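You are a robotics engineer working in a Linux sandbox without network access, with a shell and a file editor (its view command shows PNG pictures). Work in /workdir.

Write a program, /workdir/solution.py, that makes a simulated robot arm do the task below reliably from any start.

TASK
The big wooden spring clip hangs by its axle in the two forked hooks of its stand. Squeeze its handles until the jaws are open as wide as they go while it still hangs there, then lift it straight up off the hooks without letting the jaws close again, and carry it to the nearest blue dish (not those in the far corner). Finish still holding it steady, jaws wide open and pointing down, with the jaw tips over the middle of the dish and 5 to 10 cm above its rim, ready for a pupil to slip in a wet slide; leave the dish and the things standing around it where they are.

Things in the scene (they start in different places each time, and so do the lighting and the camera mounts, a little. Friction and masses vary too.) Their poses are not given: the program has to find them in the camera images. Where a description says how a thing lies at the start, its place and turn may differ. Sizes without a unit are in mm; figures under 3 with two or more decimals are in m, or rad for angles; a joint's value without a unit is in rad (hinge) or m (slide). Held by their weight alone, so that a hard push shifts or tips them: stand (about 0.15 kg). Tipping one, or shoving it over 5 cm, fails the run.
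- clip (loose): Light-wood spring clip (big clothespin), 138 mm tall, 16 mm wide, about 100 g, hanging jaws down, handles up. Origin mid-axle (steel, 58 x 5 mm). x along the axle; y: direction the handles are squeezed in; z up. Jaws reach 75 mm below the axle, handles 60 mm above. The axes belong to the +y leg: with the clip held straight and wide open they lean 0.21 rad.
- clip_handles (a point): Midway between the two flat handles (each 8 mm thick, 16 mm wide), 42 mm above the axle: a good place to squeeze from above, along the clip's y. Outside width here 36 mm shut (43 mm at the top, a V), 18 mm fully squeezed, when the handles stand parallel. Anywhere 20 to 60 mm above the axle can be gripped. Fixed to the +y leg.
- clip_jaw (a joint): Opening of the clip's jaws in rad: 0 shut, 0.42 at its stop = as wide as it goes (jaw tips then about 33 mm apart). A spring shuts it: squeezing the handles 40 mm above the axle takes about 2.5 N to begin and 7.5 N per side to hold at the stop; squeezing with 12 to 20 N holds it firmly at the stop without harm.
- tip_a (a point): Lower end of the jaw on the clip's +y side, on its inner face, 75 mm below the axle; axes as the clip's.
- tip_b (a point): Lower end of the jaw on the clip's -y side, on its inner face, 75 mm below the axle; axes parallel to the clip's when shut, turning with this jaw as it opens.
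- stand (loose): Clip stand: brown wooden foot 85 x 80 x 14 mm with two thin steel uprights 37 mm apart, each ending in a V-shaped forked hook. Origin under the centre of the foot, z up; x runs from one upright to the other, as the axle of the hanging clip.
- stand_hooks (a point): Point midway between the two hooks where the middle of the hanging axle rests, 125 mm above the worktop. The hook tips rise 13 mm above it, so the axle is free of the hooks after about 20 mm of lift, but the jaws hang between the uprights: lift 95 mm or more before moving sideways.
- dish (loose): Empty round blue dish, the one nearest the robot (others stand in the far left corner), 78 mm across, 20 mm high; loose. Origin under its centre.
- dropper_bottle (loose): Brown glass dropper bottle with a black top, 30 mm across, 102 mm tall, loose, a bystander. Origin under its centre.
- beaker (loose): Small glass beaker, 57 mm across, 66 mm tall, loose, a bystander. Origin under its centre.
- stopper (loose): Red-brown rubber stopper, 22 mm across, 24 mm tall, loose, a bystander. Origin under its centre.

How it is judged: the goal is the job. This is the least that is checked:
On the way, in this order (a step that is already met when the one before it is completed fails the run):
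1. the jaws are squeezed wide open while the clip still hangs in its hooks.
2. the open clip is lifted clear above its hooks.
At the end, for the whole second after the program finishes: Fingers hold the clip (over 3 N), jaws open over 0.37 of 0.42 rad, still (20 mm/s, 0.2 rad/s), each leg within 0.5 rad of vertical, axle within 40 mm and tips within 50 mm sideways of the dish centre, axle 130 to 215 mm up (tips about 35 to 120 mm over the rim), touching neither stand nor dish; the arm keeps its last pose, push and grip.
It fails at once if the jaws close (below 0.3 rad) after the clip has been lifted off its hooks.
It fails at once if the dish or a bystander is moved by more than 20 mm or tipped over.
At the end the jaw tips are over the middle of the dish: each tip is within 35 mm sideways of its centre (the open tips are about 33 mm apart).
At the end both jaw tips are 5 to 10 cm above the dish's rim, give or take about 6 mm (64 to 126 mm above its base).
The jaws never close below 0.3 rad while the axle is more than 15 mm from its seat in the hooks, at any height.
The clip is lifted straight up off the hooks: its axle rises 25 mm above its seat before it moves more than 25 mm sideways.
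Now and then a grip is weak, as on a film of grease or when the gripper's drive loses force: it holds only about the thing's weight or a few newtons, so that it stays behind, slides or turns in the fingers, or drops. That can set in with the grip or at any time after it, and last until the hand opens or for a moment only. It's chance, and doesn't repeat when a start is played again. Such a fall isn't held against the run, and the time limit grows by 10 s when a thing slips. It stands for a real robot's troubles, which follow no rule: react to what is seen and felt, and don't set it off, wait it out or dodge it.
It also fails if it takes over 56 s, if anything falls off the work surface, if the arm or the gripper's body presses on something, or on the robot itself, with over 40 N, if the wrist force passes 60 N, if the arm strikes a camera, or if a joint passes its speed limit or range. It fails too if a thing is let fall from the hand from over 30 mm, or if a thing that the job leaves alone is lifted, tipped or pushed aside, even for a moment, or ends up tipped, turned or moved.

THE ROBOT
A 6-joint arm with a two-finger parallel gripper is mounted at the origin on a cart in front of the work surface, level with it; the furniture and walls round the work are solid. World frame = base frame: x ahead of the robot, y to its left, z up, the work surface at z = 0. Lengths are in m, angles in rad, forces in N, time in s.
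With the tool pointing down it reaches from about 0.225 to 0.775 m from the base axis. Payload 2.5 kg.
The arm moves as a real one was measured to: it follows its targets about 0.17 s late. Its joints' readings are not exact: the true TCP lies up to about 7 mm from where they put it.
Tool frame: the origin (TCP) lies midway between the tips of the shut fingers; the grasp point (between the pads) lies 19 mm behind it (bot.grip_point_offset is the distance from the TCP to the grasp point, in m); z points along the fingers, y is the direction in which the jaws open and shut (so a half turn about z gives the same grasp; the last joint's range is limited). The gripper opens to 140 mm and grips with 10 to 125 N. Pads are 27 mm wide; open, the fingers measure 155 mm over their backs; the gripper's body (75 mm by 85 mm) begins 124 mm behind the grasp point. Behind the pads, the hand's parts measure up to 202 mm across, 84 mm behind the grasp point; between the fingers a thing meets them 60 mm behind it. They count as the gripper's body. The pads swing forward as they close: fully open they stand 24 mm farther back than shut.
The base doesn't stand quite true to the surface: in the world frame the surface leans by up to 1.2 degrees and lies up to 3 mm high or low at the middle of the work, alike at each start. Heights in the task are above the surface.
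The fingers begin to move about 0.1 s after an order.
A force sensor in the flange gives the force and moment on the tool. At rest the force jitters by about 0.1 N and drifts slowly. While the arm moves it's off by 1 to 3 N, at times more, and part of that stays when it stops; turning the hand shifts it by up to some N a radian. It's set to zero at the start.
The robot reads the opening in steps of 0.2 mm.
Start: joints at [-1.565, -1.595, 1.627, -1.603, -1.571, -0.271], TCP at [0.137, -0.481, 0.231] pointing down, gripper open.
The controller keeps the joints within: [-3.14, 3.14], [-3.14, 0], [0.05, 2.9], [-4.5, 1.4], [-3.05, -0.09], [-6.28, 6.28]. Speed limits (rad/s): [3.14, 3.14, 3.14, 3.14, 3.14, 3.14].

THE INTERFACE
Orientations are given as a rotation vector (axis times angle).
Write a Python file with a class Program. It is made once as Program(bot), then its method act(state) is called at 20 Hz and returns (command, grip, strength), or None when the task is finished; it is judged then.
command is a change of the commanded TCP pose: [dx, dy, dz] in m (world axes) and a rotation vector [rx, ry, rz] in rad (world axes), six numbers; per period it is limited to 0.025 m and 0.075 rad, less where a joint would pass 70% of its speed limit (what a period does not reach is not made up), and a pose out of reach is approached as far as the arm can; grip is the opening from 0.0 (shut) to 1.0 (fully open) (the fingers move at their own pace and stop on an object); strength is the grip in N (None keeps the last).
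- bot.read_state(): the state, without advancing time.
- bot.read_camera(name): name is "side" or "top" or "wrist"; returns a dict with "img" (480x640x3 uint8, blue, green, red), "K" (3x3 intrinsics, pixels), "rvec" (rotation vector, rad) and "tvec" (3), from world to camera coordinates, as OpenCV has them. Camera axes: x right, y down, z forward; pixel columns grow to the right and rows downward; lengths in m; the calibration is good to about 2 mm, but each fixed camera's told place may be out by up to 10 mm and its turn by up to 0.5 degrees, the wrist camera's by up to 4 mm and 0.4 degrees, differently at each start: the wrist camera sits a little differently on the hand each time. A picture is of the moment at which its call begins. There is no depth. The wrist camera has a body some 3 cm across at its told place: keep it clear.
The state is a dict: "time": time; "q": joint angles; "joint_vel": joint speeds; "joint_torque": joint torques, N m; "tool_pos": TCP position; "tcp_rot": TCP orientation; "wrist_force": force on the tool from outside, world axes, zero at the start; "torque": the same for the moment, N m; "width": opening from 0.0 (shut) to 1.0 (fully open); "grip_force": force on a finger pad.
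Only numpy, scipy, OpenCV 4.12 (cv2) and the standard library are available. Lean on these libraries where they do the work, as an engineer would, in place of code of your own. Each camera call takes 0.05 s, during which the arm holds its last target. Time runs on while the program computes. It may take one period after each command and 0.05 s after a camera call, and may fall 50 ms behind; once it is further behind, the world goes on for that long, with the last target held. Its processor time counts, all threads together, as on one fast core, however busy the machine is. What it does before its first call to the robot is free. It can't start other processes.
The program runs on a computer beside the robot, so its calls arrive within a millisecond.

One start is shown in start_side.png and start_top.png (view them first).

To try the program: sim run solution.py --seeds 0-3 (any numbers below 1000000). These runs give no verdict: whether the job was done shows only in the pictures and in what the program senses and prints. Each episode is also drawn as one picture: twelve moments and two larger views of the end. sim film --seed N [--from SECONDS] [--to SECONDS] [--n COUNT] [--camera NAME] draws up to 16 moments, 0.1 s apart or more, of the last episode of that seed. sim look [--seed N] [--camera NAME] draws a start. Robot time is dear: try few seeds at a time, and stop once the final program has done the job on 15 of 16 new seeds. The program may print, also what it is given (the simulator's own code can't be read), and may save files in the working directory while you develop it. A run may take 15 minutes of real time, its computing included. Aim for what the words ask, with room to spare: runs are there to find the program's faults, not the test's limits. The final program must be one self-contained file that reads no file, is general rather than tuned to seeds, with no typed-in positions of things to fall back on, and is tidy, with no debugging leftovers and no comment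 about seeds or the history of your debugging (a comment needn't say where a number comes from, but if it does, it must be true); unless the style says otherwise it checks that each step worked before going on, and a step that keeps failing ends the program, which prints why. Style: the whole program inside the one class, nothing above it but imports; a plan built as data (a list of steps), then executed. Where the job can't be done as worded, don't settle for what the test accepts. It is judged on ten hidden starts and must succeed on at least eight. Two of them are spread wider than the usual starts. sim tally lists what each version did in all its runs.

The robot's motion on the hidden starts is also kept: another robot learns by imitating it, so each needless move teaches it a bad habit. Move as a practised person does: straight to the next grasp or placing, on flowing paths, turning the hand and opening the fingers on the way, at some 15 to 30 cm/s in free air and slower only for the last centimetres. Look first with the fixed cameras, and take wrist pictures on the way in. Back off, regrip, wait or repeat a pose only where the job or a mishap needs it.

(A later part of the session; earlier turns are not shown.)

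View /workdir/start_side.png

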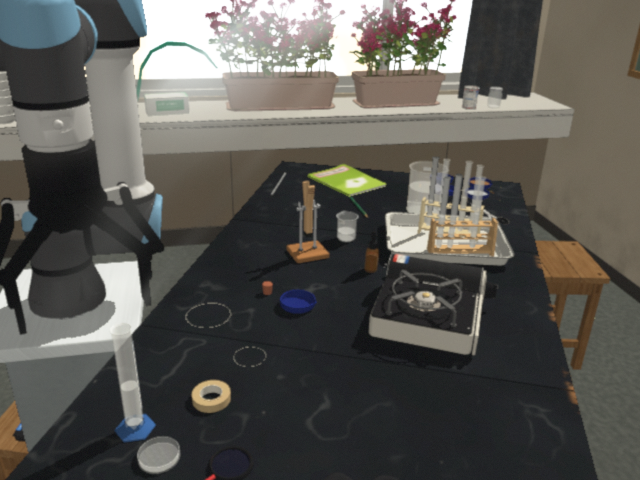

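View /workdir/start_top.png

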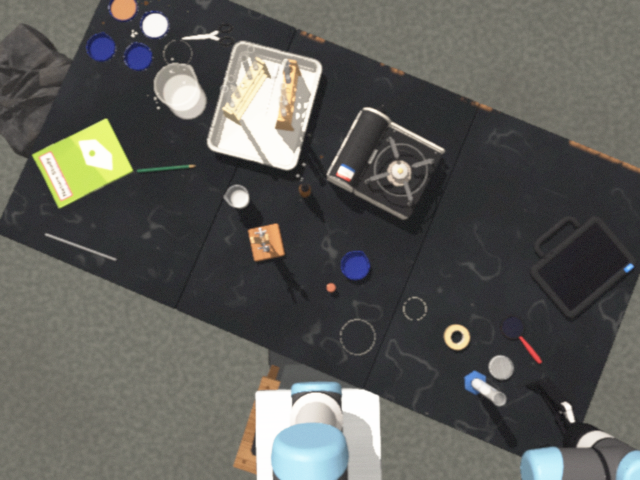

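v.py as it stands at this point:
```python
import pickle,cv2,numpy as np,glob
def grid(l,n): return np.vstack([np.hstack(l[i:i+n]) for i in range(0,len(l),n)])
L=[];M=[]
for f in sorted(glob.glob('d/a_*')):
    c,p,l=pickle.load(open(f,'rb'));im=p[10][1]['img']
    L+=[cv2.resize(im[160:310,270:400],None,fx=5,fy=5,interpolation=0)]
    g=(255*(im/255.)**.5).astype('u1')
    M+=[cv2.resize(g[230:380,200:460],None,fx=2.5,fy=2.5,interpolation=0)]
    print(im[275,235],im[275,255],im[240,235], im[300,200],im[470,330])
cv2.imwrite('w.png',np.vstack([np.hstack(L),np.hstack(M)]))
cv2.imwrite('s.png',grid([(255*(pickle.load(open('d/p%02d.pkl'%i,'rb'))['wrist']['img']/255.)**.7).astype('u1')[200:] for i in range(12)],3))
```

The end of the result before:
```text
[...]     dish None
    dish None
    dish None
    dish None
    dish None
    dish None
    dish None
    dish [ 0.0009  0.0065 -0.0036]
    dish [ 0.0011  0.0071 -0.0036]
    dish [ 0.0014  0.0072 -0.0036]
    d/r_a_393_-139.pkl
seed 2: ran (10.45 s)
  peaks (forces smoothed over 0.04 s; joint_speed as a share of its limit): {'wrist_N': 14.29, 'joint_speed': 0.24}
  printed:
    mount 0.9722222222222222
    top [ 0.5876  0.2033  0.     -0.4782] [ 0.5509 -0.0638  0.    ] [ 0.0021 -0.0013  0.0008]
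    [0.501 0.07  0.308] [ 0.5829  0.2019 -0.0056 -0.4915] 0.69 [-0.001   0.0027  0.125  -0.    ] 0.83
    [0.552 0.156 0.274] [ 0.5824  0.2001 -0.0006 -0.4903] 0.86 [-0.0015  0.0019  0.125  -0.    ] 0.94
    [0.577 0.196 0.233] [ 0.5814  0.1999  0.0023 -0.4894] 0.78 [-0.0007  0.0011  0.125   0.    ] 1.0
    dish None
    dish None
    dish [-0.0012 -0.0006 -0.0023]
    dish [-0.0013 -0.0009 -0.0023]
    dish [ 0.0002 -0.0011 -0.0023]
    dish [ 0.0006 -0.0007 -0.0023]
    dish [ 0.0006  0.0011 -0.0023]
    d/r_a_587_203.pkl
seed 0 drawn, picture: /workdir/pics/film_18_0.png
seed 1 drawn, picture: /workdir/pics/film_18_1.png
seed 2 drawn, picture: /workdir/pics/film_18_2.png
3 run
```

```bash
cd /workdir; cat > l.py <<'E'
import pickle,sys,numpy as np
from scipy.spatial.transform import Rotation as R
np.set_printoptions(suppress=True,linewidth=170)
p,l,v=pickle.load(open(sys.argv[1],'rb'));a,b=map(float,sys.argv[2:4])
for s,t,r,c in l:
  if a<=s['time']<=b:print('%.2f'%s['time'],(s['tool_pos']*1e3).round(1),(t[:3]*1e3).round(1),R.from_rotvec(s['tcp_rot']).inv().apply(s['wrist_force']).round(1),'w %.1f g %.1f cpu %.3f'%(s['width']*140,s['grip_force'],c))
E
python3 l.py d/r_a_566_199.pkl 3.5 10
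cat > v.py <<'E'
import pickle,cv2,numpy as np,glob
def grid(l,n): return np.vstack([np.hstack(l[i:i+n]) for i in range(0,len(l),n)])
L=[]
for f in sorted(glob.glob('d/r_a*')):
    p,l,v=pickle.load(open(f,'rb'));p=[c for n,s,c in p if n=='wrist']
    L+=[cv2.resize(p[i]['img'][170:350,270:390],None,fx=3,fy=3,interpolation=0) for i in (4,5,7,9,-1)]
cv2.imwrite('w.png',grid(L,5))
E
python3 v.py
```

View /workdir/w.png

View /workdir/pics/film_18_1.png

```text
3.50 [550.5 184.  251.5] [560.7 199.8 226.3] [-3.1  1.9  0.2] w 75.1 g 0.0 cpu 0.000
3.55 [553.6 188.8 245.6] [561.6 201.2 219.9] [-2.7  2.8  0.3] w 75.1 g 0.0 cpu 0.000
3.60 [556.2 192.8 239.4] [562.2 202.  210.3] [-3.6  2.8  0.5] w 75.1 g 0.0 cpu 0.000
3.65 [558.3 195.9 233.2] [562.3 201.6 202.5] [-3.6  2.6 -0.1] w 75.1 g 0.0 cpu 0.055
3.75 [560.8 199.8 220.1] [562.3 201.3 197.7] [-3.3  2.4  1.2] w 75.1 g 0.0 cpu 0.000
3.80 [561.5 200.7 214.6] [562.3 201.1 193. ] [-3.   2.7 -0.5] w 75.1 g 0.0 cpu 0.000
3.85 [561.9 201.1 209.1] [562.3 201.  188.3] [-3.1  2.8 -0.2] w 75.1 g 0.0 cpu 0.000
3.90 [562.1 201.2 203.8] [562.3 200.9 183.9] [-2.9  3.1  0.6] w 75.1 g 0.0 cpu 0.000
3.95 [562.2 201.2 198.7] [562.3 200.8 179.5] [-3.4  2.7  0.2] w 75.1 g 0.0 cpu 0.000
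4.00 [562.3 201.1 193.8] [562.3 200.8 175.2] [-4.   2.8  0.2] w 75.1 g 0.0 cpu 0.000
4.05 [562.3 201.  189.2] [562.3 200.7 170.8] [-3.2  2.9  0.2] w 75.1 g 0.0 cpu 0.001
4.10 [562.3 200.9 184.6] [562.3 200.7 166.4] [-2.9  3.2 -0. ] w 75.1 g 0.0 cpu 0.001
4.15 [562.3 200.8 180.2] [562.3 200.7 161.9] [-3.4  2.9 -0.1] w 75.1 g 0.0 cpu 0.000
4.20 [562.4 200.8 175.8] [562.3 200.7 157.6] [-2.9  2.9 -0.6] w 75.1 g 0.0 cpu 0.000
4.25 [562.4 200.7 171.3] [562.3 200.7 154.3] [-2.8  3.  -0.5] w 75.1 g 0.0 cpu 0.000
4.30 [562.3 200.7 166.9] [562.3 200.6 152.8] [-3.   2.9 -0.1] w 75.1 g 0.0 cpu 0.000
4.35 [562.3 200.7 162.7] [562.3 200.6 152.1] [-3.   3.4  0.6] w 75.1 g 0.0 cpu 0.000
4.40 [562.2 200.7 159. ] [562.3 200.6 152.1] [-3.8  3.   0.3] w 75.1 g 0.0 cpu 0.000
4.45 [562.2 200.7 156.3] [562.3 200.6 152.1] [-3.1  2.6  0.6] w 75.1 g 0.0 cpu 0.000
4.50 [562.2 200.6 154.5] [562.3 200.6 152.1] [-3.   2.8  0.1] w 75.1 g 0.0 cpu 0.000
4.55 [562.2 200.6 153.4] [562.3 200.6 152.1] [-3.2  2.5 -0. ] w 75.1 g 0.0 cpu 0.000
4.60 [562.2 200.6 152.8] [562.3 200.6 152.1] [-3.2  2.6 -0. ] w 75.1 g 0.0 cpu 0.000
4.65 [562.2 200.6 152.5] [562.3 200.6 152.1] [-3.2  2.7  0.1] w 65.2 g 0.0 cpu 0.000
4.70 [562.2 200.6 152.3] [562.3 200.6 152.1] [-3.6  2.8 -0.1] w 52.7 g 0.0 cpu 0.000
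4.75 [562.3 200.7 152.2] [562.3 200.6 152.1] [-4.1  2.7 -6.3] w 40.2 g 3.7 cpu 0.000
4.80 [562.7 200.8 152.7] [562.3 200.6 152.1] [ -3.7   2.1 -10.2] w 27.9 g 5.2 cpu 0.000
4.85 [562.9 200.6 153.1] [562.3 200.6 152.1] [ -4.4  13.2 -20.8] w 15.9 g 19.7 cpu 0.000
4.90 [562.8 200.7 153.2] [562.3 200.6 152.1] [ -5.2   4.  -13. ] w 15.9 g 19.3 cpu 0.000
4.95 [562.7 200.8 153.2] [562.3 200.6 152.1] [ -5.4   3.9 -12.8] w 15.9 g 19.3 cpu 0.000
5.00 [562.7 200.8 153.2] [562.3 200.6 152.1] [ -5.7   4.2 -13. ] w 15.9 g 19.3 cpu 0.000
5.05 [562.7 200.8 153.3] [562.3 200.6 152.1] [ -5.8   4.4 -13. ] w 15.9 g 19.3 cpu 0.000
5.10 [562.7 200.8 153.2] [562.3 200.6 152.1] [ -5.5   4.3 -12.7] w 15.9 g 19.3 cpu 0.000
5.15 [562.7 200.8 153.2] [562.3 200.6 152.1] [ -5.7   4.2 -12.8] w 15.9 g 19.3 cpu 0.000
5.20 [562.7 200.8 153.2] [562.3 200.6 152.1] [ -5.8   4.3 -12.5] w 15.9 g 19.3 cpu 0.000
5.25 [562.7 200.8 153.2] [562.3 200.6 152.1] [ -5.5   4.7 -12.8] w 15.9 g 19.3 cpu 0.000
5.30 [562.7 200.8 153.3] [562.3 200.6 152.1] [ -5.6   4.  -12.6] w 15.9 g 19.3 cpu 0.000
5.35 [562.7 200.8 153.2] [562.3 200.6 152.1] [ -5.6   3.8 -13.3] w 15.9 g 19.3 cpu 0.000
5.40 [562.7 200.8 153.3] [562.3 200.6 152.1] [ -5.8   4.1 -12.7] w 15.9 g 19.3 cpu 0.000
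5.45 [562.7 200.8 153.2] [562.3 200.6 152.1] [ -5.6   4.2 -12.9] w 15.9 g 19.3 cpu 0.000
5.50 [562.7 200.8 153.2] [562.3 200.6 152.1] [ -5.7   4.4 -12.5] w 15.9 g 19.3 cpu 0.000
5.55 [562.7 200.8 153.2] [562.3 200.6 152.1] [ -5.4   4.3 -13.2] w 15.9 g 19.3 cpu 0.000
5.60 [562.7 200.8 153.2] [562.3 200.6 152.1] [ -5.5   4.7 -12.6] w 15.9 g 19.3 cpu 0.000
5.65 [562.7 200.8 153.3] [562.3 200.6 152.1] [ -5.8   4.2 -13. ] w 15.9 g 19.3 cpu 0.000
5.70 [562.7 200.8 153.2] [562.3 200.6 152.1] [ -5.9   4.2 -12.8] w 15.9 g 19.3 cpu 0.000
5.75 [562.7 200.8 153.2] [562.3 200.6 152.1] [ -5.5   4.2 -12.6] w 15.9 g 19.3 cpu 0.000
5.80 [562.7 200.8 153.2] [562.3 200.6 152.1] [ -5.7   4.2 -12.7] w 15.9 g 19.3 cpu 0.000
5.85 [562.7 200.8 153.2] [562.3 200.6 152.1] [ -5.5   4.3 -12.8] w 15.9 g 19.3 cpu 0.000
5.90 [562.7 200.8 153.2] [562.3 200.6 152.1] [ -5.6   4.2 -12.9] w 15.9 g 19.3 cpu 0.000
5.95 [562.7 200.8 153.2] [562.3 200.6 152.1] [ -5.4   4.2 -12.8] w 15.9 g 19.3 cpu 0.000
6.00 [562.7 200.8 153.2] [562.3 200.6 153.2] [ -5.3   4.  -13. ] w 15.9 g 19.3 cpu 0.012
6.10 [562.7 200.8 153.3] [562.3 200.6 155.1] [ -5.6   3.9 -12.8] w 15.9 g 19.3 cpu 0.000
6.15 [562.6 200.8 153.3] [562.3 200.6 158.4] [-4.2  3.4 -8.3] w 15.9 g 18.9 cpu 0.000
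6.20 [562.6 200.7 153.7] [562.3 200.6 161.9] [-2.6  2.  -1.9] w 15.9 g 18.3 cpu 0.000
6.25 [562.3 200.7 154.5] [562.3 200.6 165.4] [-3.5  3.1  1.9] w 15.9 g 17.9 cpu 0.000
6.30 [562.1 200.6 156.3] [562.3 200.6 171.2] [-3.5  3.3  1.8] w 15.9 g 17.9 cpu 0.000
6.35 [562.1 200.6 158.9] [562.3 200.6 179.2] [-3.3  2.8  1.3] w 15.9 g 17.9 cpu 0.009
6.45 [562.3 200.6 165.7] [562.3 200.6 186.3] [-3.4  2.7  1.3] w 15.9 g 17.9 cpu 0.000
6.50 [562.2 200.6 169.2] [562.3 200.6 194.9] [-3.6  3.2  2.4] w 15.9 g 17.9 cpu 0.000
6.55 [562.1 200.6 174. ] [562.3 200.6 204.9] [-3.5  3.6  2.3] w 15.9 g 17.9 cpu 0.000
6.60 [562.2 200.6 180. ] [562.3 200.6 221.9] [-3.1  3.4  2.2] w 15.9 g 17.9 cpu 0.000
6.65 [562.2 200.6 187.3] [562.3 200.6 236.2] [-2.7  2.9  2.9] w 15.9 g 17.9 cpu 0.012
6.75 [562.6 200.7 206.3] [562.3 200.6 243.8] [-2.9  2.8 -0.1] w 15.9 g 17.9 cpu 0.000
6.80 [562.6 200.7 215.1] [562.3 200.6 250. ] [-3.5  3.2  2. ] w 15.9 g 17.9 cpu 0.000
6.85 [562.6 200.7 224.4] [562.2 200.4 254.7] [-2.4  2.5  0.4] w 15.9 g 17.9 cpu 0.000
6.90 [562.7 200.7 233.1] [561.1 197.6 261.1] [-3.4  3.4 -0.7] w 15.9 g 17.9 cpu 0.000
6.95 [562.6 200.6 240.7] [558.4 190.8 267.2] [-3.5  2.8  0.3] w 15.9 g 17.9 cpu 0.011
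7.05 [562.  199.2 252.9] [555.8 184.  270.8] [-3.   2.7  0. ] w 15.9 g 17.9 cpu 0.000
7.10 [561.2 197.4 257.3] [552.4 175.4 273.8] [-3.7  1.2  1.1] w 15.9 g 17.9 cpu 0.000
7.15 [559.7 193.9 261.6] [548.5 165.2 276.3] [-3.5  1.5  0.7] w 15.9 g 17.9 cpu 0.000
7.20 [557.8 188.8 265.7] [541.4 147.1 278.8] [-3.8  1.4  1.1] w 15.9 g 17.9 cpu 0.000
7.25 [555.1 181.9 269.3] [533.8 127.6 279.7] [-4.   1.1  1.8] w 15.9 g 17.9 cpu 0.012
7.35 [548.  162.8 275.1] [528.7 114.5 279.6] [-2.7  2.1 -0.2] w 15.9 g 17.9 cpu 0.000
7.40 [544.1 152.9 276.9] [523.7 101.5 279. ] [-3.8  1.2  0.1] w 15.9 g 17.9 cpu 0.000
7.45 [539.6 141.  278.1] [518.6  88.5 277.9] [-3.8  1.7  0.7] w 15.9 g 17.9 cpu 0.000
7.50 [534.8 128.3 278.8] [511.   69.1 275.4] [-3.4  2.4  0.5] w 15.9 g 17.9 cpu 0.000
7.55 [529.8 115.4 278.9] [503.5  49.8 271.9] [-3.2  1.4  0.7] w 15.9 g 17.9 cpu 0.011
7.65 [519.5  88.6 277.3] [498.6  37.  269. ] [-3.3  4.1  1. ] w 15.9 g 17.9 cpu 0.000
7.70 [514.9  77.  276. ] [493.6  24.4 265.6] [-3.8  1.7  1.2] w 15.9 g 17.9 cpu 0.000
7.75 [510.   64.2 274.1] [488.8  11.8 261.7] [-3.9  2.8  0.6] w 15.9 g 17.9 cpu 0.000
7.80 [505.   51.3 271.6] [481.6  -6.6 254.7] [-3.3  2.1  0.7] w 15.9 g 17.9 cpu 0.000
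7.85 [499.9  38.3 268.7] [474.6 -24.5 246.2] [-3.1  1.8  0.5] w 15.9 g 17.9 cpu 0.015
7.95 [489.8  12.3 261.1] [470.2 -35.9 239.5] [-3.6  3.3  0.9] w 15.9 g 17.9 cpu 0.000
8.00 [485.4   1.2 257.1] [466.3 -45.9 232.5] [-3.9  2.4  0.1] w 15.9 g 17.9 cpu 0.000
8.05 [480.9 -10.8 252. ] [463.1 -54.1 225.4] [-3.7  2.4  1.2] w 15.9 g 17.9 cpu 0.000
8.10 [476.3 -22.5 246.1] [459.5 -63.3 215.2] [-3.1  2.8  0.3] w 15.9 g 17.9 cpu 0.000
8.15 [472.  -33.3 239.6] [457.3 -69.  206.3] [-3.5  3.9  0.6] w 15.9 g 17.9 cpu 0.012
8.25 [464.7 -51.3 225.6] [456.4 -71.4 201.6] [-2.7  4.3  1.6] w 15.9 g 17.9 cpu 0.000
8.30 [462.2 -57.4 219.7] [455.8 -72.8 198.1] [-2.6  3.2  0.8] w 15.9 g 17.9 cpu 0.000
8.35 [460.2 -62.5 213.8] [455.5 -73.5 196.1] [-3.1  4.4  0.7] w 15.9 g 17.9 cpu 0.000
8.40 [458.5 -66.4 208.3] [455.4 -73.8 195.1] [-3.1  3.7  1.1] w 15.9 g 17.9 cpu 0.000
8.45 [457.3 -69.2 203.8] [455.4 -73.8 195.1] [-3.5  3.3  1.2] w 15.9 g 17.9 cpu 0.011
8.55 [455.9 -72.2 198.1] [455.4 -73.8 195.1] [-3.4  3.1  1.7] w 15.9 g 17.9 cpu 0.000
8.60 [455.7 -72.9 196.8] [455.4 -73.8 195.1] [-3.   3.1  1.3] w 15.9 g 17.9 cpu 0.000
8.65 [455.5 -73.3 196. ] [455.4 -73.8 195.1] [-3.   3.3  1.4] w 15.9 g 17.9 cpu 0.000
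8.70 [455.4 -73.6 195.6] [455.4 -73.8 195.1] [-3.2  2.8  1.1] w 15.9 g 17.9 cpu 0.000
8.75 [455.4 -73.7 195.3] [455.4 -73.8 195.1] [-3.3  2.8  1.2] w 15.9 g 17.9 cpu 0.000
8.80 [455.4 -73.7 195.2] [455.4 -73.8 195.1] [-3.1  2.8  0.9] w 15.9 g 17.9 cpu 0.000
8.85 [455.4 -73.8 195.1] [455.4 -73.8 195.1] [-3.2  2.7  1.1] w 15.9 g 17.9 cpu 0.001
8.90 [455.4 -73.8 195.1] [455.4 -73.8 195.1] [-3.5  2.9  1.1] w 15.9 g 17.9 cpu 0.000
8.95 [455.4 -73.8 195.1] [455.4 -73.8 195.1] [-3.6  2.8  0.8] w 15.9 g 17.9 cpu 0.000
9.00 [455.4 -73.8 195. ] [455.4 -73.8 195.1] [-3.3  2.8  1. ] w 15.9 g 17.9 cpu 0.001
9.05 [455.4 -73.8 195. ] [455.4 -73.8 195.1] [-3.2  2.9  1.1] w 15.9 g 17.9 cpu 0.012
```

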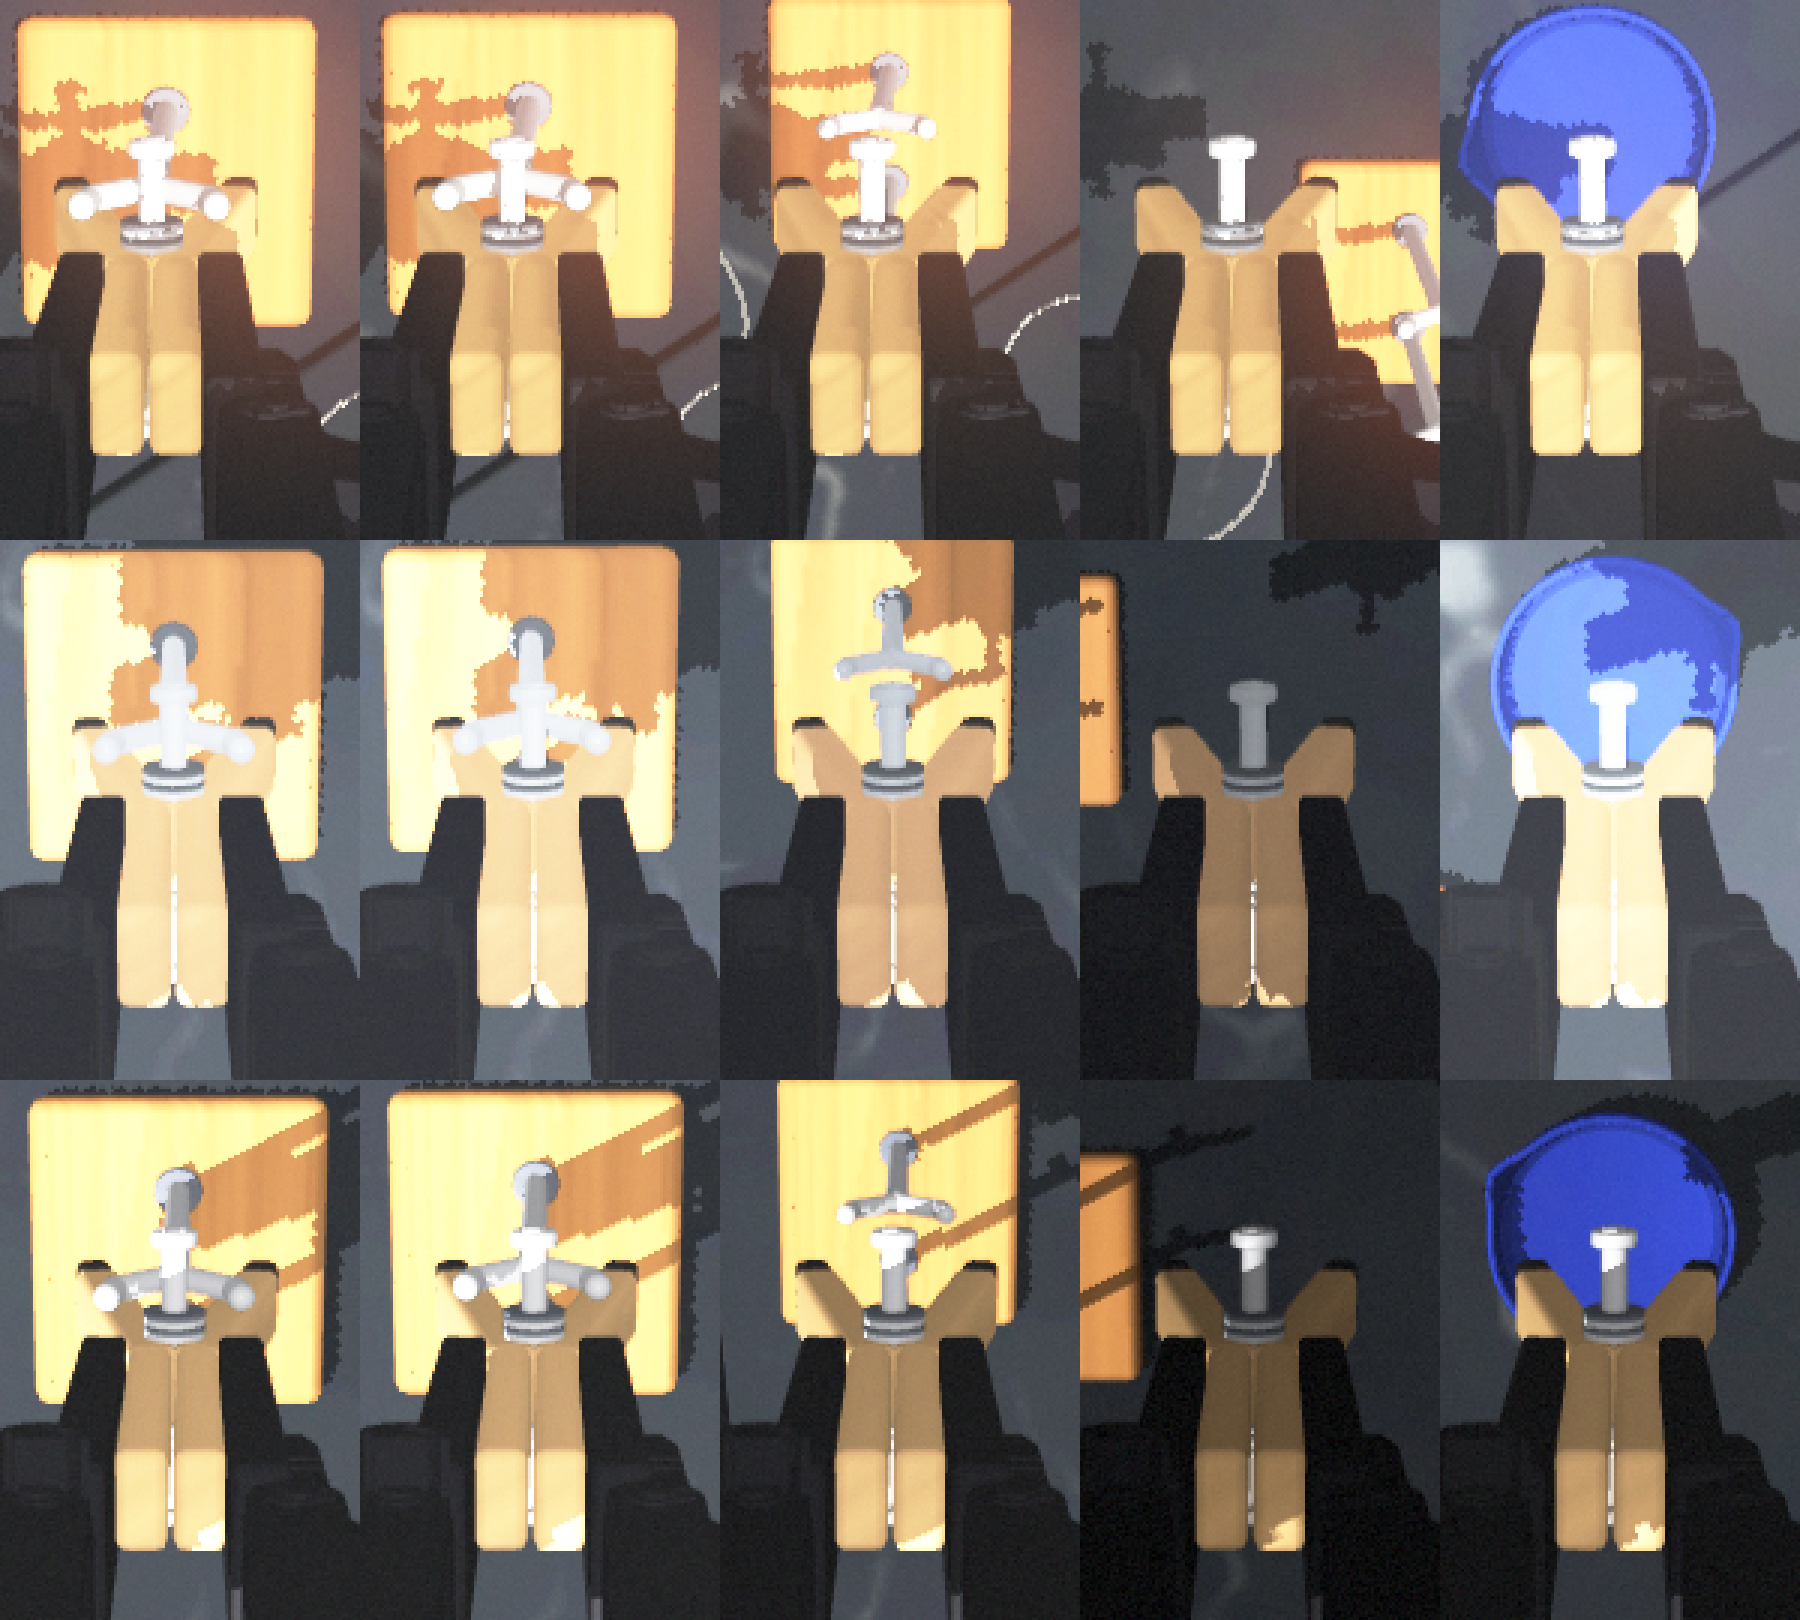

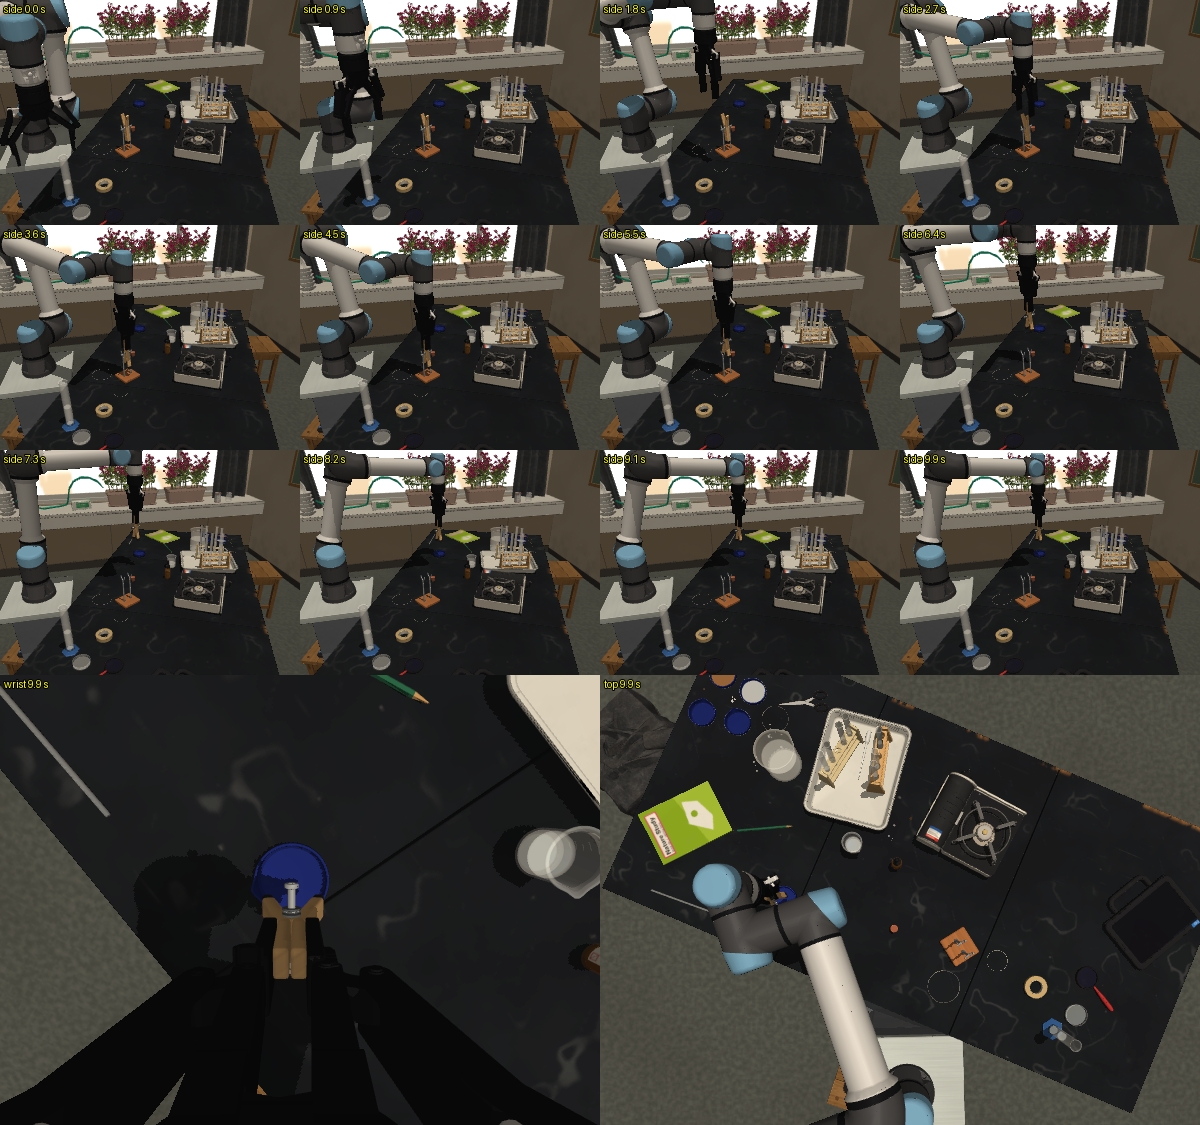

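```bash
cd /workdir; cat > solution.py <<'E'
import cv2
import numpy as np
from scipy.optimize import least_squares
from scipy.spatial.transform import Rotation


class Program:
    """Squeeze a spring clip open on its stand, lift it off and hold it over the blue dish.

    A pose is (x, y, z, yaw): the hand always points down and everything else stands upright.
    Steps and remedies are generators that yield commands and return what went wrong, or None.
    """

    PERIOD = 0.05
    CRUISE = 0.28            # m/s in free air
    CORNER = 0.15            # m/s where the lift flows into the carry
    ACCEL = 0.6              # m/s^2, along and across the path
    TRIES = 4

    STROKE = 0.140           # full opening of the gripper
    READY = 0.072            # opening with which the fingers pass the handles
    STRENGTH = 18.0

    FOOT_TOP = 0.014
    SEAT = 0.125             # hanging axle above the worktop
    JAW = 0.073              # open jaw tips below the axle
    HANDLE_TOP = 0.063       # squeezed handles' ends above the axle
    SPREAD = 0.043           # width over the handles, jaws shut
    SQUEEZED = 0.018         # the same, jaws at their stop
    DISH_RADIUS = 0.039
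    DISH_RIM = 0.020

    GRASP = 0.022            # fingertips above the axle before the squeeze
    GIVE = 0.002             # rise of the hand during the squeeze, as pads and handles swing together
    LIFT = 0.105             # straight rise that takes the jaws out of the stand
    HOVER = 0.075            # jaw tips above the rim at the end

    # Outlines seen by the wrist camera, in mm: (one end, other end, outward direction, samples).
    FINGER_EDGES = [edge for s in (-1, 1) for edge in (
        ((-11, 70 * s, -24), (11, 70 * s, -24), (0, -s, 0), 12),
        ((13, 71.5 * s, -24), (13, 75.5 * s, -24), (1, 0, 0), 6),
        ((-13, 70 * s, -28), (-13, 70 * s, -60), (0, -s, 0), 10),
        ((13, 77 * s, -28), (13, 77 * s, -50), (0, s, 0), 8))]
    AXLE_END_EDGES = [edge for s in (-1, 1) for edge in (
        ((-22.5, 2.5 * s, 0), (-26, 2.5 * s, 0), (0, s, 0), 4),
        ((-27.5, 4.3 * s, 0), (-28.5, 4.3 * s, 0), (0, s, 0), 3),
        ((-29, 0.5 * s, 3.5), (-29, 2 * s, 3.5), (-1, 0, 0), 2))]

    def __init__(self, bot):
        self.bot = bot
        # After a failed step its remedy is run and the plan resumes at the step named.
        self.plan = [
            {"name": "survey", "do": self.survey, "remedy": self.pause, "resume": "survey"},
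            {"name": "reach", "do": self.reach, "remedy": self.back_off, "resume": "reach"},
            {"name": "squeeze", "do": self.squeeze, "remedy": self.let_go, "resume": "reach"},
            {"name": "lift", "do": self.lift, "remedy": self.let_go, "resume": "reach"},
            {"name": "carry", "do": self.carry, "remedy": None, "resume": None},
            {"name": "present", "do": self.present, "remedy": self.adjust, "resume": "present"},
        ]
        self.commands = self.execute()
        self.state = None
        self.target = None               # commanded pose of the hand
        self.opening = self.STROKE       # commanded opening
        self.mount_error = np.zeros(3)   # true minus told place of the wrist camera, tool axes
        self.foot = None                 # pose of the stand
        self.seat = None                 # pose of the hanging axle
        self.stand_seen = False          # whether the wrist camera has confirmed those two
        self.dish = None                 # centre of the dish's base
        self.dish_seen = False           # whether the wrist camera has confirmed it
        self.grip_height = None          # height of the hand when the squeeze ended
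        self.grip_depth = None           # length of handle between the pads at that moment
        self.slip = 0.0                  # how far the clip has slid down since

    def act(self, state):
        self.state = state
        return next(self.commands, None)

    def execute(self):
        x_axis = Rotation.from_rotvec(self.state["tcp_rot"]).apply([1, 0, 0])
        self.target = np.r_[self.state["tool_pos"], np.arctan2(x_axis[1], x_axis[0])]
        names = [step["name"] for step in self.plan]
        failures = dict.fromkeys(names, 0)
        index = 0
        while index < len(self.plan):
            step = self.plan[index]
            problem = yield from step["do"]()
            if problem is None:
                index += 1
                continue
            print(f"{step['name']}: {problem}")
            failures[step["name"]] += 1
            if step["remedy"] and failures[step["name"]] < self.TRIES:
                problem = yield from step["remedy"]()
            if problem:
                print(f"Giving up at '{step['name']}': {problem}")
                return
            index = names.index(step["resume"])
        print("Done: the clip is held wide open over the dish.")

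    # ---- steps ----

    def survey(self):
        """Find stand and dish from above, and the wrist camera's true place from the open fingers."""
        top = self.picture("top")
        self.foot = self.find_stand(top)
        self.dish = min(self.find_dishes(top, 0.0), key=np.linalg.norm, default=None)
        if self.foot is None:
            return "no stand in the top picture"
        if self.dish is None or np.linalg.norm(self.dish) > 0.85:
            return "no blue dish within reach in the top picture"
        self.seat = self.foot + [0, 0, self.SEAT, 0]
        yield self.command(self.target)
        self.calibrate_mount(self.picture("wrist"))

    def reach(self):
        """Bring the fingers down around the handles, correcting the aim by wrist pictures on the way."""
        start, opening = self.target.copy(), self.opening
        goal = self.seat + [0, 0, self.GRASP, 0]
        away = (goal - start)[:3]
        if np.hypot(*away[:2]) > 0.03:
            above = goal[:3] + [0, 0, 0.06]
            arc = self.bezier(start[:3], start[:3] + 0.15 * away + [0, 0, 0.11], above + [0, 0, 0.17], above)
            path = np.vstack([arc[:-1], np.linspace(above, goal[:3], 40)])
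        else:
            path = np.linspace(start[:3], goal[:3], 40)
        left = self.lengths(path[::-1])[::-1]
        times = self.schedule(path, np.interp(left, [0.025, 0.17], [0.09, self.CRUISE]))
        looks = [np.interp(-d, -left, times) for d in (0.22, 0.13, 0.07) if d < left[0]]
        turn_time = looks[0] if left[0] > 0.3 else times[-1]
        shift, free_force = np.zeros(4), self.state["wrist_force"][2]
        for t, look in self.ticks(times[-1], looks):
            if look:
                self.locate_seat(self.picture("wrist"))
            if self.target[2] > goal[2] + 0.055:
                free_force = self.state["wrist_force"][2]
            elif not self.stand_seen:
                return "the wrist camera doesn't find the stand"
            elif self.state["wrist_force"][2] > free_force + 8:
                return "a finger has landed on something"
            shift += 0.3 * (self.seat + [0, 0, self.GRASP, 0] - goal - shift)
            turned = self.ease(t / turn_time)
            self.opening = opening + turned * (self.READY - opening)
            yaw = start[3] + turned * (goal[3] - start[3])
            yield self.command(np.r_[self.along(path, times, t), yaw] + shift)
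        if not (yield from self.settle(0.005)):
            return "the hand doesn't arrive at the handles"

    def squeeze(self):
        """Close on the handles without snapping, until the jaws are at their stop."""
        start, firm = self.target.copy(), 0
        for t in np.arange(self.PERIOD, 1.6, self.PERIOD):
            self.opening = np.interp(t, [0, 0.15, 0.6, 0.65], [self.READY, self.SPREAD, self.SQUEEZED, 0])
            yield self.command(start + [0, 0, np.interp(t, [0.2, 0.6], [0, self.GIVE]), 0])
            firm = firm + 1 if self.wide_open() and self.state["grip_force"] > 12 else 0
            if firm == 3:
                break
        self.grip_height, self.slip = self.target[2], 0.0
        self.grip_depth = self.handle_depth(self.picture("wrist"))
        if firm < 3:
            return "the handles aren't held firmly at their stop"
        if self.grip_depth < 0.02:
            return "too little of the handles is between the pads"

    def lift(self):
        """Rise straight out of the stand, watching that the clip comes along."""
        start = self.target.copy()
        path = np.linspace(start[:3], start[:3] + [0, 0, self.LIFT], 60)
        risen = self.lengths(path)
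        times = self.schedule(path, np.interp(risen, [0.018, 0.05], [0.06, self.CRUISE]), end=self.CORNER)
        extra = 0.0
        for t, look in self.ticks(times[-1], np.interp([0.010, 0.018, 0.030, 0.065], risen, times)):
            if look:
                view = self.picture("wrist")
                self.watch_slip(view)
                if self.slip > 0.003 and view["tcp"][2] - self.grip_height - self.slip < 0.006:
                    return "the clip stays behind in its hooks"
            if not self.holding():
                return "the clip has slid out of the fingers"
            extra += 0.4 * (self.slip - extra)
            yield self.command(np.r_[self.along(path, times, t) + [0, 0, extra], start[3]])

    def carry(self):
        """Arc over to the dish and come down on it from above, clear of the things around it."""
        start, goal = self.target.copy(), self.hover_pose()
        path = self.bezier(start[:3], start[:3] + [0, 0, 0.05], goal[:3] + [0, 0, 0.09], goal[:3])
        times = self.schedule(path, self.CRUISE, start=self.CORNER)
        shift = np.zeros(4)
        for t, look in self.ticks(times[-1], times[-1] * np.array([0.25, 0.5, 0.7])):
            if look:
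                view = self.picture("wrist")
                self.watch_slip(view)
                self.locate_dish(view)
            if not self.holding():
                return "the clip has dropped and its jaws have closed"
            shift += 0.3 * (self.hover_pose() - goal - shift)
            yield self.command(np.r_[self.along(path, times, t), start[3]] + shift)

    def present(self):
        """Come to rest and check that the clip is open, steady and over the dish."""
        if not (yield from self.settle(0.001)):
            return "the hand doesn't come to rest"
        view, slip = self.picture("wrist"), self.slip
        self.watch_slip(view)
        self.locate_dish(view)
        if not self.wide_open():
            return "the clip isn't held wide open"
        if self.slip > slip + 0.002:
            return "the clip has slid in the fingers"
        if np.linalg.norm(self.hover_pose()[:3] - view["tcp"]) > 0.008:
            return "the jaw tips are off their place over the dish"

    # ---- remedies ----

    def pause(self):
        yield self.command(self.target)

    def back_off(self):
        """Rise clear of the handles and look again."""
        clear = max(self.target[2], self.seat[2] + self.HANDLE_TOP + 0.06)
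        yield from self.move_to(np.r_[self.target[:2], clear, self.target[3]])
        self.locate_seat(self.picture("wrist"))

    def let_go(self):
        """Rest the clip in its hooks and open the hand for a fresh grip."""
        if self.holding():
            yield from self.move_to(np.r_[self.target[:2], self.grip_height + self.slip, self.target[3]])
        for self.opening in np.linspace(self.state["width"] * self.STROKE, self.READY, 10):
            yield self.command(self.target)
        for _ in range(4):
            yield self.command(self.target)
        if not self.locate_seat(self.picture("wrist")):
            return "the clip no longer hangs in its hooks"

    def adjust(self):
        if not self.holding():
            return "the clip has dropped and its jaws have closed"
        yield from self.move_to(self.hover_pose())

    # ---- the grip ----

    def holding(self):
        return self.state["width"] * self.STROKE > 0.6 * self.SQUEEZED

    def wide_open(self):
        return self.holding() and self.state["width"] * self.STROKE < self.SQUEEZED + 0.001

    def watch_slip(self, view):
        """Update the slip. Wood behind the handles makes them look longer; such a reading is dropped."""
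        slip = self.grip_depth - self.handle_depth(view)
        if slip > self.slip - 0.003:
            self.slip = max(slip, 0.0)

    def hover_pose(self):
        tips_below_hand = self.JAW + self.GRASP + self.GIVE + self.slip
        return np.r_[self.dish + [0, 0, self.DISH_RIM + self.HOVER + tips_below_hand], self.target[3]]

    # ---- motion ----

    def command(self, pose):
        step = pose - self.target
        step[:3] *= min(1.0, 0.0245 / (np.linalg.norm(step[:3]) + 1e-9))
        step[3] = np.clip(step[3], -0.07, 0.07)
        self.target = self.target + step
        return np.r_[step[:3], 0, 0, step[3]], self.opening / self.STROKE, self.STRENGTH

    def move_to(self, pose):
        """Make a short straight move and come to rest."""
        start = self.target.copy()
        count = 2 + int(np.sqrt(6 * np.linalg.norm((pose - start)[:3]) / self.ACCEL) / self.PERIOD)
        for u in np.linspace(0, 1, count)[1:]:
            yield self.command(start + self.ease(u) * (pose - start))
        yield from self.settle(0.001)

    def settle(self, tolerance):
        """Wait for the arm to catch up with its target; return whether it did."""
        for _ in range(20):
            if np.linalg.norm(self.state["tool_pos"] - self.target[:3]) < tolerance:
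                return True
            yield self.command(self.target)
        return False

    def ticks(self, duration, looks):
        """Yield (time along the path, whether to take a picture first) for each command of a move.

        A picture holds the target for a period; the commands before and after it share that lost period.
        """
        count = int(np.ceil(duration / self.PERIOD))
        tick, looks, n = duration / count, list(looks), 0
        while n < count:
            n += 1
            look = bool(looks) and (n + 1) * tick >= looks[0]
            if look:
                looks.pop(0)
                yield (n + 0.5) * tick, False
                n += 2
            yield n * tick, look

    def schedule(self, path, limit, start=0.0, end=0.0):
        """Time at each point of a path, within the limits of speed and acceleration."""
        s = self.lengths(path)
        ds = np.diff(s) + 1e-9
        bend = np.linalg.norm(np.diff(np.diff(path, axis=0) / ds[:, None], axis=0), axis=1) / ds[1:]
        speed = np.minimum(limit, np.r_[start, np.sqrt(self.ACCEL / (bend + 1e-6)), end])
        speed = np.sqrt((speed ** 2 + 2 * self.ACCEL * abs(s - s[:, None])).min(axis=1))
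        return np.r_[0, np.cumsum(2 * ds / (speed[1:] + speed[:-1] + 1e-6))]

    @staticmethod
    def bezier(a, b, c, d):
        u = np.linspace(0, 1, 200)[:, None]
        return (1 - u) ** 3 * a + 3 * u * (1 - u) ** 2 * b + 3 * u ** 2 * (1 - u) * c + u ** 3 * d

    @staticmethod
    def lengths(path):
        return np.r_[0, np.cumsum(np.linalg.norm(np.diff(path, axis=0), axis=1))]

    @staticmethod
    def along(path, times, t):
        return np.array([np.interp(t, times, axis) for axis in path.T])

    @staticmethod
    def ease(u):
        u = np.clip(u, 0, 1)
        return u * u * (3 - 2 * u)

    # ---- finding things ----

    def find_stand(self, top):
        """Pose of the orange square foot, with x along the steel axle and away from the robot."""
        blue, _, red = cv2.split(top["img"].astype(np.float32))
        steel = blue - np.maximum(red - blue, 0)
        hooks = np.array([(s * x, y, self.SEAT) for s in (-1, 1) for x in np.linspace(0.013, 0.028, 6)
                          for y in np.linspace(-0.008, 0.008, 7)])
        best, best_score = None, 0
        for outline in self.blobs(top, (4, 80, 60), (20, 255, 255), self.FOOT_TOP):
            centre, size, angle = cv2.minAreaRect(outline)
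            if not (0.2 < np.hypot(*centre) < 0.8 and 0.07 < min(size) and max(size) < 0.13):
                continue

            def off_square(p):
                local = self.place(np.c_[outline - p[:2], np.zeros(len(outline))], [0, 0, 0, -p[2]])
                return abs(local).max(axis=1) - 0.042

            fit = least_squares(off_square, [*centre, np.radians(angle)], loss="cauchy",
                                f_scale=0.002, x_scale=[1, 1, 20], max_nfev=15)
            if np.mean(abs(fit.fun) < 0.004) < 0.5:
                continue
            x, y, angle = fit.x
            bearing = np.arctan2(y, x)
            for yaw in (angle, angle + np.pi / 2):
                pose = np.array([x, y, 0, bearing + (yaw - bearing + np.pi / 2) % np.pi - np.pi / 2])
                score = self.sample(steel, self.project(top, self.place(hooks, pose))[None]).mean()
                if score > best_score:
                    best, best_score = pose, score
        return best

    def find_dishes(self, view, worktop):
        """Base centres of the blue discs of the dish's size that show at least half their rim."""
        dishes = []
        for outline in self.blobs(view, (103, 100, 35), (130, 255, 255), worktop + self.DISH_RIM):
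            centre, radius = cv2.minEnclosingCircle(outline)
            if abs(radius - self.DISH_RADIUS) > 0.008:
                continue
            fit = least_squares(lambda c: np.linalg.norm(outline - c, axis=1) - self.DISH_RADIUS, centre,
                                loss="cauchy", f_scale=0.002, max_nfev=15)
            rim = (outline - fit.x)[abs(fit.fun) < 0.004]
            sectors = np.histogram(np.arctan2(rim[:, 1], rim[:, 0]), 24, (-np.pi, np.pi))[0]
            if np.count_nonzero(sectors) >= 12:
                dishes.append(np.r_[fit.x, worktop])
        return dishes

    def locate_dish(self, view):
        for dish in self.find_dishes(view, self.dish[2]):
            if np.linalg.norm(dish - self.dish) < 0.05:
                self.dish, self.dish_seen = dish, True

    def calibrate_mount(self, view):
        grey = cv2.cvtColor(view["img"], cv2.COLOR_BGR2GRAY).astype(np.float32)
        darkness = -np.log(cv2.GaussianBlur(grey, (0, 0), 0.7) + 40)
        error, share = self.fit_edges(view, darkness, 0.08, self.FINGER_EDGES,
                                      lambda points, p: (points - p) @ view["hand"].T + view["tcp"],
                                      np.zeros(3), [0.004] * 3, (14, 6, 2))
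        if share > 0.5:
            self.mount_error = error

    def locate_seat(self, view):
        """Refine the poses of foot and axle in a wrist picture; return whether the axle was seen."""
        blue, _, red = cv2.split(view["img"].astype(np.float32))
        eye = self.place(view["origin"] - self.foot[:3], [0, 0, 0, -self.foot[3]]) * 1e3
        edges = []
        for s in (-1, 1):
            # Where a side of the foot faces the camera, its lower edge is the outline.
            z = 0 if eye[0] * s > 42.5 else 13
            edges.append(((42.5 * s, -34, z), (42.5 * s, 34, z), (s, 0, 0), 16))
            z = 0 if eye[1] * s > 40 else 13
            edges.append(((-36, 40 * s, z), (36, 40 * s, z), (0, s, 0), 16))
        foot, share = self.fit_edges(view, red - blue / 2, 30, edges, self.place, self.foot * [1, 1, 0, 1],
                                     [0.02, 0.02, 0.005, 0.1], (28, 8, 2))
        if share < 0.5:
            return False
        if not self.dish_seen:
            # The top camera's error is much the same at the dish as at the stand.
            self.dish = self.dish + (foot - self.foot)[:3]
        self.foot, self.seat, self.stand_seen = foot, foot + [0, 0, self.SEAT, 0], True
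        axle, share = self.fit_edges(view, blue, 20, self.AXLE_END_EDGES, self.place, self.seat,
                                     [0.004, 0.004, 1e-6, 1e-6], (7, 3, 2))
        if share > 0.6:
            self.seat = axle
        return share > 0.6

    def handle_depth(self, view):
        """How far the handles reach up between the pads, from where their wood ends in a wrist picture."""
        depths = np.arange(0, 0.055, 0.0005)
        y, z = np.meshgrid([-0.006, -0.005, -0.004, 0.004, 0.005, 0.006], -depths)
        points = np.stack([np.full_like(y, -0.008), y, z], axis=-1) @ view["hand"].T + view["tcp"]
        blue, green, red = cv2.split(self.sample(view["img"], self.project(view, points)).astype(np.float32))
        wood = ((green > 1.12 * blue + 4) & (red >= green)) | (np.minimum(red, green) > 245)
        return depths[np.argmax(np.cumsum(wood.mean(axis=1) - 0.4))]

    # ---- camera geometry ----

    def picture(self, name):
        state = self.bot.read_state()
        shot = self.bot.read_camera(name)
        turn = Rotation.from_rotvec(shot["rvec"]).as_matrix()
        hand = Rotation.from_rotvec(state["tcp_rot"]).as_matrix()
        origin = -turn.T @ shot["tvec"]
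        if name == "wrist":
            origin = origin + hand @ self.mount_error
        return {"img": shot["img"], "matrix": shot["K"] @ turn, "origin": origin,
                "hand": hand, "tcp": np.array(state["tool_pos"])}

    @staticmethod
    def project(view, points):
        rays = (points - view["origin"]) @ view["matrix"].T
        return rays[..., :2] / rays[..., 2:]

    @staticmethod
    def sample(image, grid):
        return cv2.remap(image, grid.astype(np.float32), None, cv2.INTER_LINEAR, borderMode=cv2.BORDER_REPLICATE)

    @staticmethod
    def place(points, pose):
        """World positions of the points of a thing at a pose."""
        c, s = np.cos(pose[3]), np.sin(pose[3])
        return points @ np.array([[c, s, 0], [-s, c, 0], [0, 0, 1]]) + pose[:3]

    @staticmethod
    def blobs(view, low, high, height):
        """Outlines of the patches within an HSV range, cast onto a level plane."""
        mask = cv2.inRange(cv2.cvtColor(view["img"], cv2.COLOR_BGR2HSV), low, high)
        mask = cv2.morphologyEx(mask, cv2.MORPH_CLOSE, np.ones((5, 5), np.uint8))
        outlines = []
        for contour in cv2.findContours(mask, cv2.RETR_EXTERNAL, cv2.CHAIN_APPROX_NONE)[0]:
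            if cv2.contourArea(contour) > 200:
                rays = np.c_[contour[:, 0], np.ones(len(contour))] @ np.linalg.inv(view["matrix"]).T
                points = view["origin"] + rays * (height - view["origin"][2]) / rays[:, 2:]
                outlines.append(points[:, :2].astype(np.float32))
        return outlines

    def fit_edges(self, view, shade, contrast, edges, place, guess, spread, radii):
        """Fit a model's outline to where `shade` drops outward, searching within shrinking radii (pixels).

        place(points, parameters) puts the model in the world; `spread` is how far `guess` may be out.
        Returns the parameters and the share of the outline that was found.
        """
        points = np.vstack([np.linspace(a, b, n) for a, b, _, n in edges]) * 1e-3
        ahead = points + np.vstack([np.tile(np.subtract(b, a), (n, 1)) for a, b, _, n in edges]) * 1e-5
        outside = points + np.vstack([np.tile(out, (n, 1)) for _, _, out, n in edges]) * 1e-4
        spread, x = np.array(spread), np.zeros(len(guess))

        def pixels(model, x):
            return self.project(view, place(model, guess + x * spread))

        def misses(x):
            return ((pixels(points, x) - found) * normal).sum(axis=1)[seen]

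        for radius in radii:
            at = pixels(points, x)
            normal = (pixels(ahead, x) - at)[:, ::-1] * [1, -1]
            normal /= np.linalg.norm(normal, axis=1, keepdims=True)
            normal *= np.sign(((pixels(outside, x) - at) * normal).sum(axis=1, keepdims=True))
            offsets = np.arange(-radius - 1, radius + 1.1, 0.25)
            profile = self.sample(shade, at[:, None] + offsets[:, None] * normal[:, None])
            drop = profile[:, :-8] - profile[:, 8:]
            found = at + offsets[4:-4][drop.argmax(axis=1)][:, None] * normal
            seen = drop.max(axis=1) > contrast
            x = least_squares(lambda x: np.r_[misses(x), 0.3 * x], x, loss="cauchy",
                              f_scale=max(0.5, radius / 8), max_nfev=10).x
        return guess + x * spread, np.sum(abs(misses(x)) < 1) / len(points)
E
cat > off.py <<'E'
import pickle,glob,sys,numpy as np
from solution import Program
np.set_printoptions(suppress=True,linewidth=170)
class B:
    def read_state(s): return s.st
    def read_camera(s,n): return s.c
b=B()
def view(P,r): b.st,b.c=r[1:];return P.picture(r[0])
rng=np.random.default_rng(0)
for i in range(12):
    d=pickle.load(open('d/p%02d.pkl'%i,'rb'));P=Program(b);v=view(P,('top',d['st'],d['top']));print(P.find_stand(v).round(3),np.round(P.find_dishes(v,0),3)[:,:2].tolist())
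for f in sorted(glob.glob(sys.argv[1])):
    p,l,V=pickle.load(open(f,'rb'));P=Program(b);P.calibrate_mount(view(P,p[1]));print(f)
    for r in p[2:5]:
        v=view(P,r);ok=bad=0
        for k in range(20):
            P.foot=V['foot']+np.r_[rng.uniform(-.024,.024,2),0,rng.uniform(-.08,.08)];P.dish=np.zeros(3);P.stand_seen=False;P.locate_seat(v)
            if P.stand_seen:
                if np.linalg.norm((P.seat-V['seat'])[:2])<.005: ok+=1
                else: bad+=1
        print(' ok',ok,'bad',bad,end='')
    print()
    W=[view(P,r) for r in p[5:] if r[0]=='wrist']
    print([round(P.handle_depth(v)*1e3,1).item() for v in W]);print([np.round(np.array(P.find_dishes(v,V['foot'][2]))*1e3,1).ravel()[:2].tolist() for v in W])
E
python3 off.py 'd/r_a*'
```

```text
[ 0.566  0.199  0.    -0.588] [[0.458, -0.074], [1.049, 0.453], [1.077, 0.553]]
[ 0.399 -0.16   0.     0.108] [[0.526, 0.191], [1.039, 0.448], [1.067, 0.546]]
[ 0.393 -0.14   0.     0.542] [[0.533, 0.345], [1.032, 0.468], [1.06, 0.566]]
[ 0.587  0.203  0.    -0.477] [[0.549, -0.062], [1.052, 0.461], [1.08, 0.559]]
[ 0.511  0.118  0.    -0.509] [[0.545, -0.08], [1.032, 0.451], [1.059, 0.55]]
[ 0.448 -0.257  0.    -0.266] [[0.612, 0.171], [1.04, 0.45], [1.067, 0.549]]
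[ 0.499  0.178  0.    -0.151] [[0.541, -0.073], [1.039, 0.453], [1.065, 0.553]]
[ 0.525 -0.131  0.    -0.337] [[0.464, 0.111], [1.043, 0.458], [1.07, 0.558]]
[ 0.516  0.193  0.    -0.423] [[0.45, -0.119], [1.041, 0.458], [1.069, 0.558]]
[0.52  0.223 0.    0.364] [[0.563, -0.143], [1.042, 0.45], [1.07, 0.55]]
[ 0.469 -0.23   0.     0.331] [[0.667, 0.071], [1.054, 0.457], [1.081, 0.557]]
[ 0.453  0.125  0.    -0.566] [[0.503, -0.202], [1.024, 0.456], [1.052, 0.552]]
d/r_a_393_-139.pkl
 ok 20 bad 0 ok 20 bad 0 ok 20 bad 0
[37.0, 37.0, 37.5, 37.5, 37.0, 37.0, 37.0, 37.0, 37.0, 37.5, 37.5, 37.0, 37.5]
[[], [], [], [], [], [], [], [543.1, 331.5], [542.1, 333.3], [542.8, 336.0], [543.1, 337.2], [541.8, 335.0], [541.8, 334.9]]
d/r_a_566_199.pkl
 ok 20 bad 0 ok 20 bad 0 ok 19 bad 1
[39.0, 38.5, 39.0, 39.0, 39.0, 38.5, 38.5, 38.5, 38.5, 38.5, 38.5]
[[], [], [], [462.1, -70.2], [461.7, -71.3], [461.1, -72.8], [459.9, -74.6], [458.3, -76.0], [456.5, -75.4], [456.2, -75.7], [456.2, -75.7]]
d/r_a_587_203.pkl
 ok 20 bad 0 ok 20 bad 0 ok 20 bad 0
[41.0, 41.0, 41.0, 41.0, 41.0, 41.0, 41.0, 41.0, 41.0, 41.0]
[[], [], [544.7, -63.1], [544.7, -64.4], [544.8, -65.4], [544.7, -66.3], [544.8, -66.6], [545.5, -67.0], [543.3, -64.5], [543.3, -64.6]]
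```

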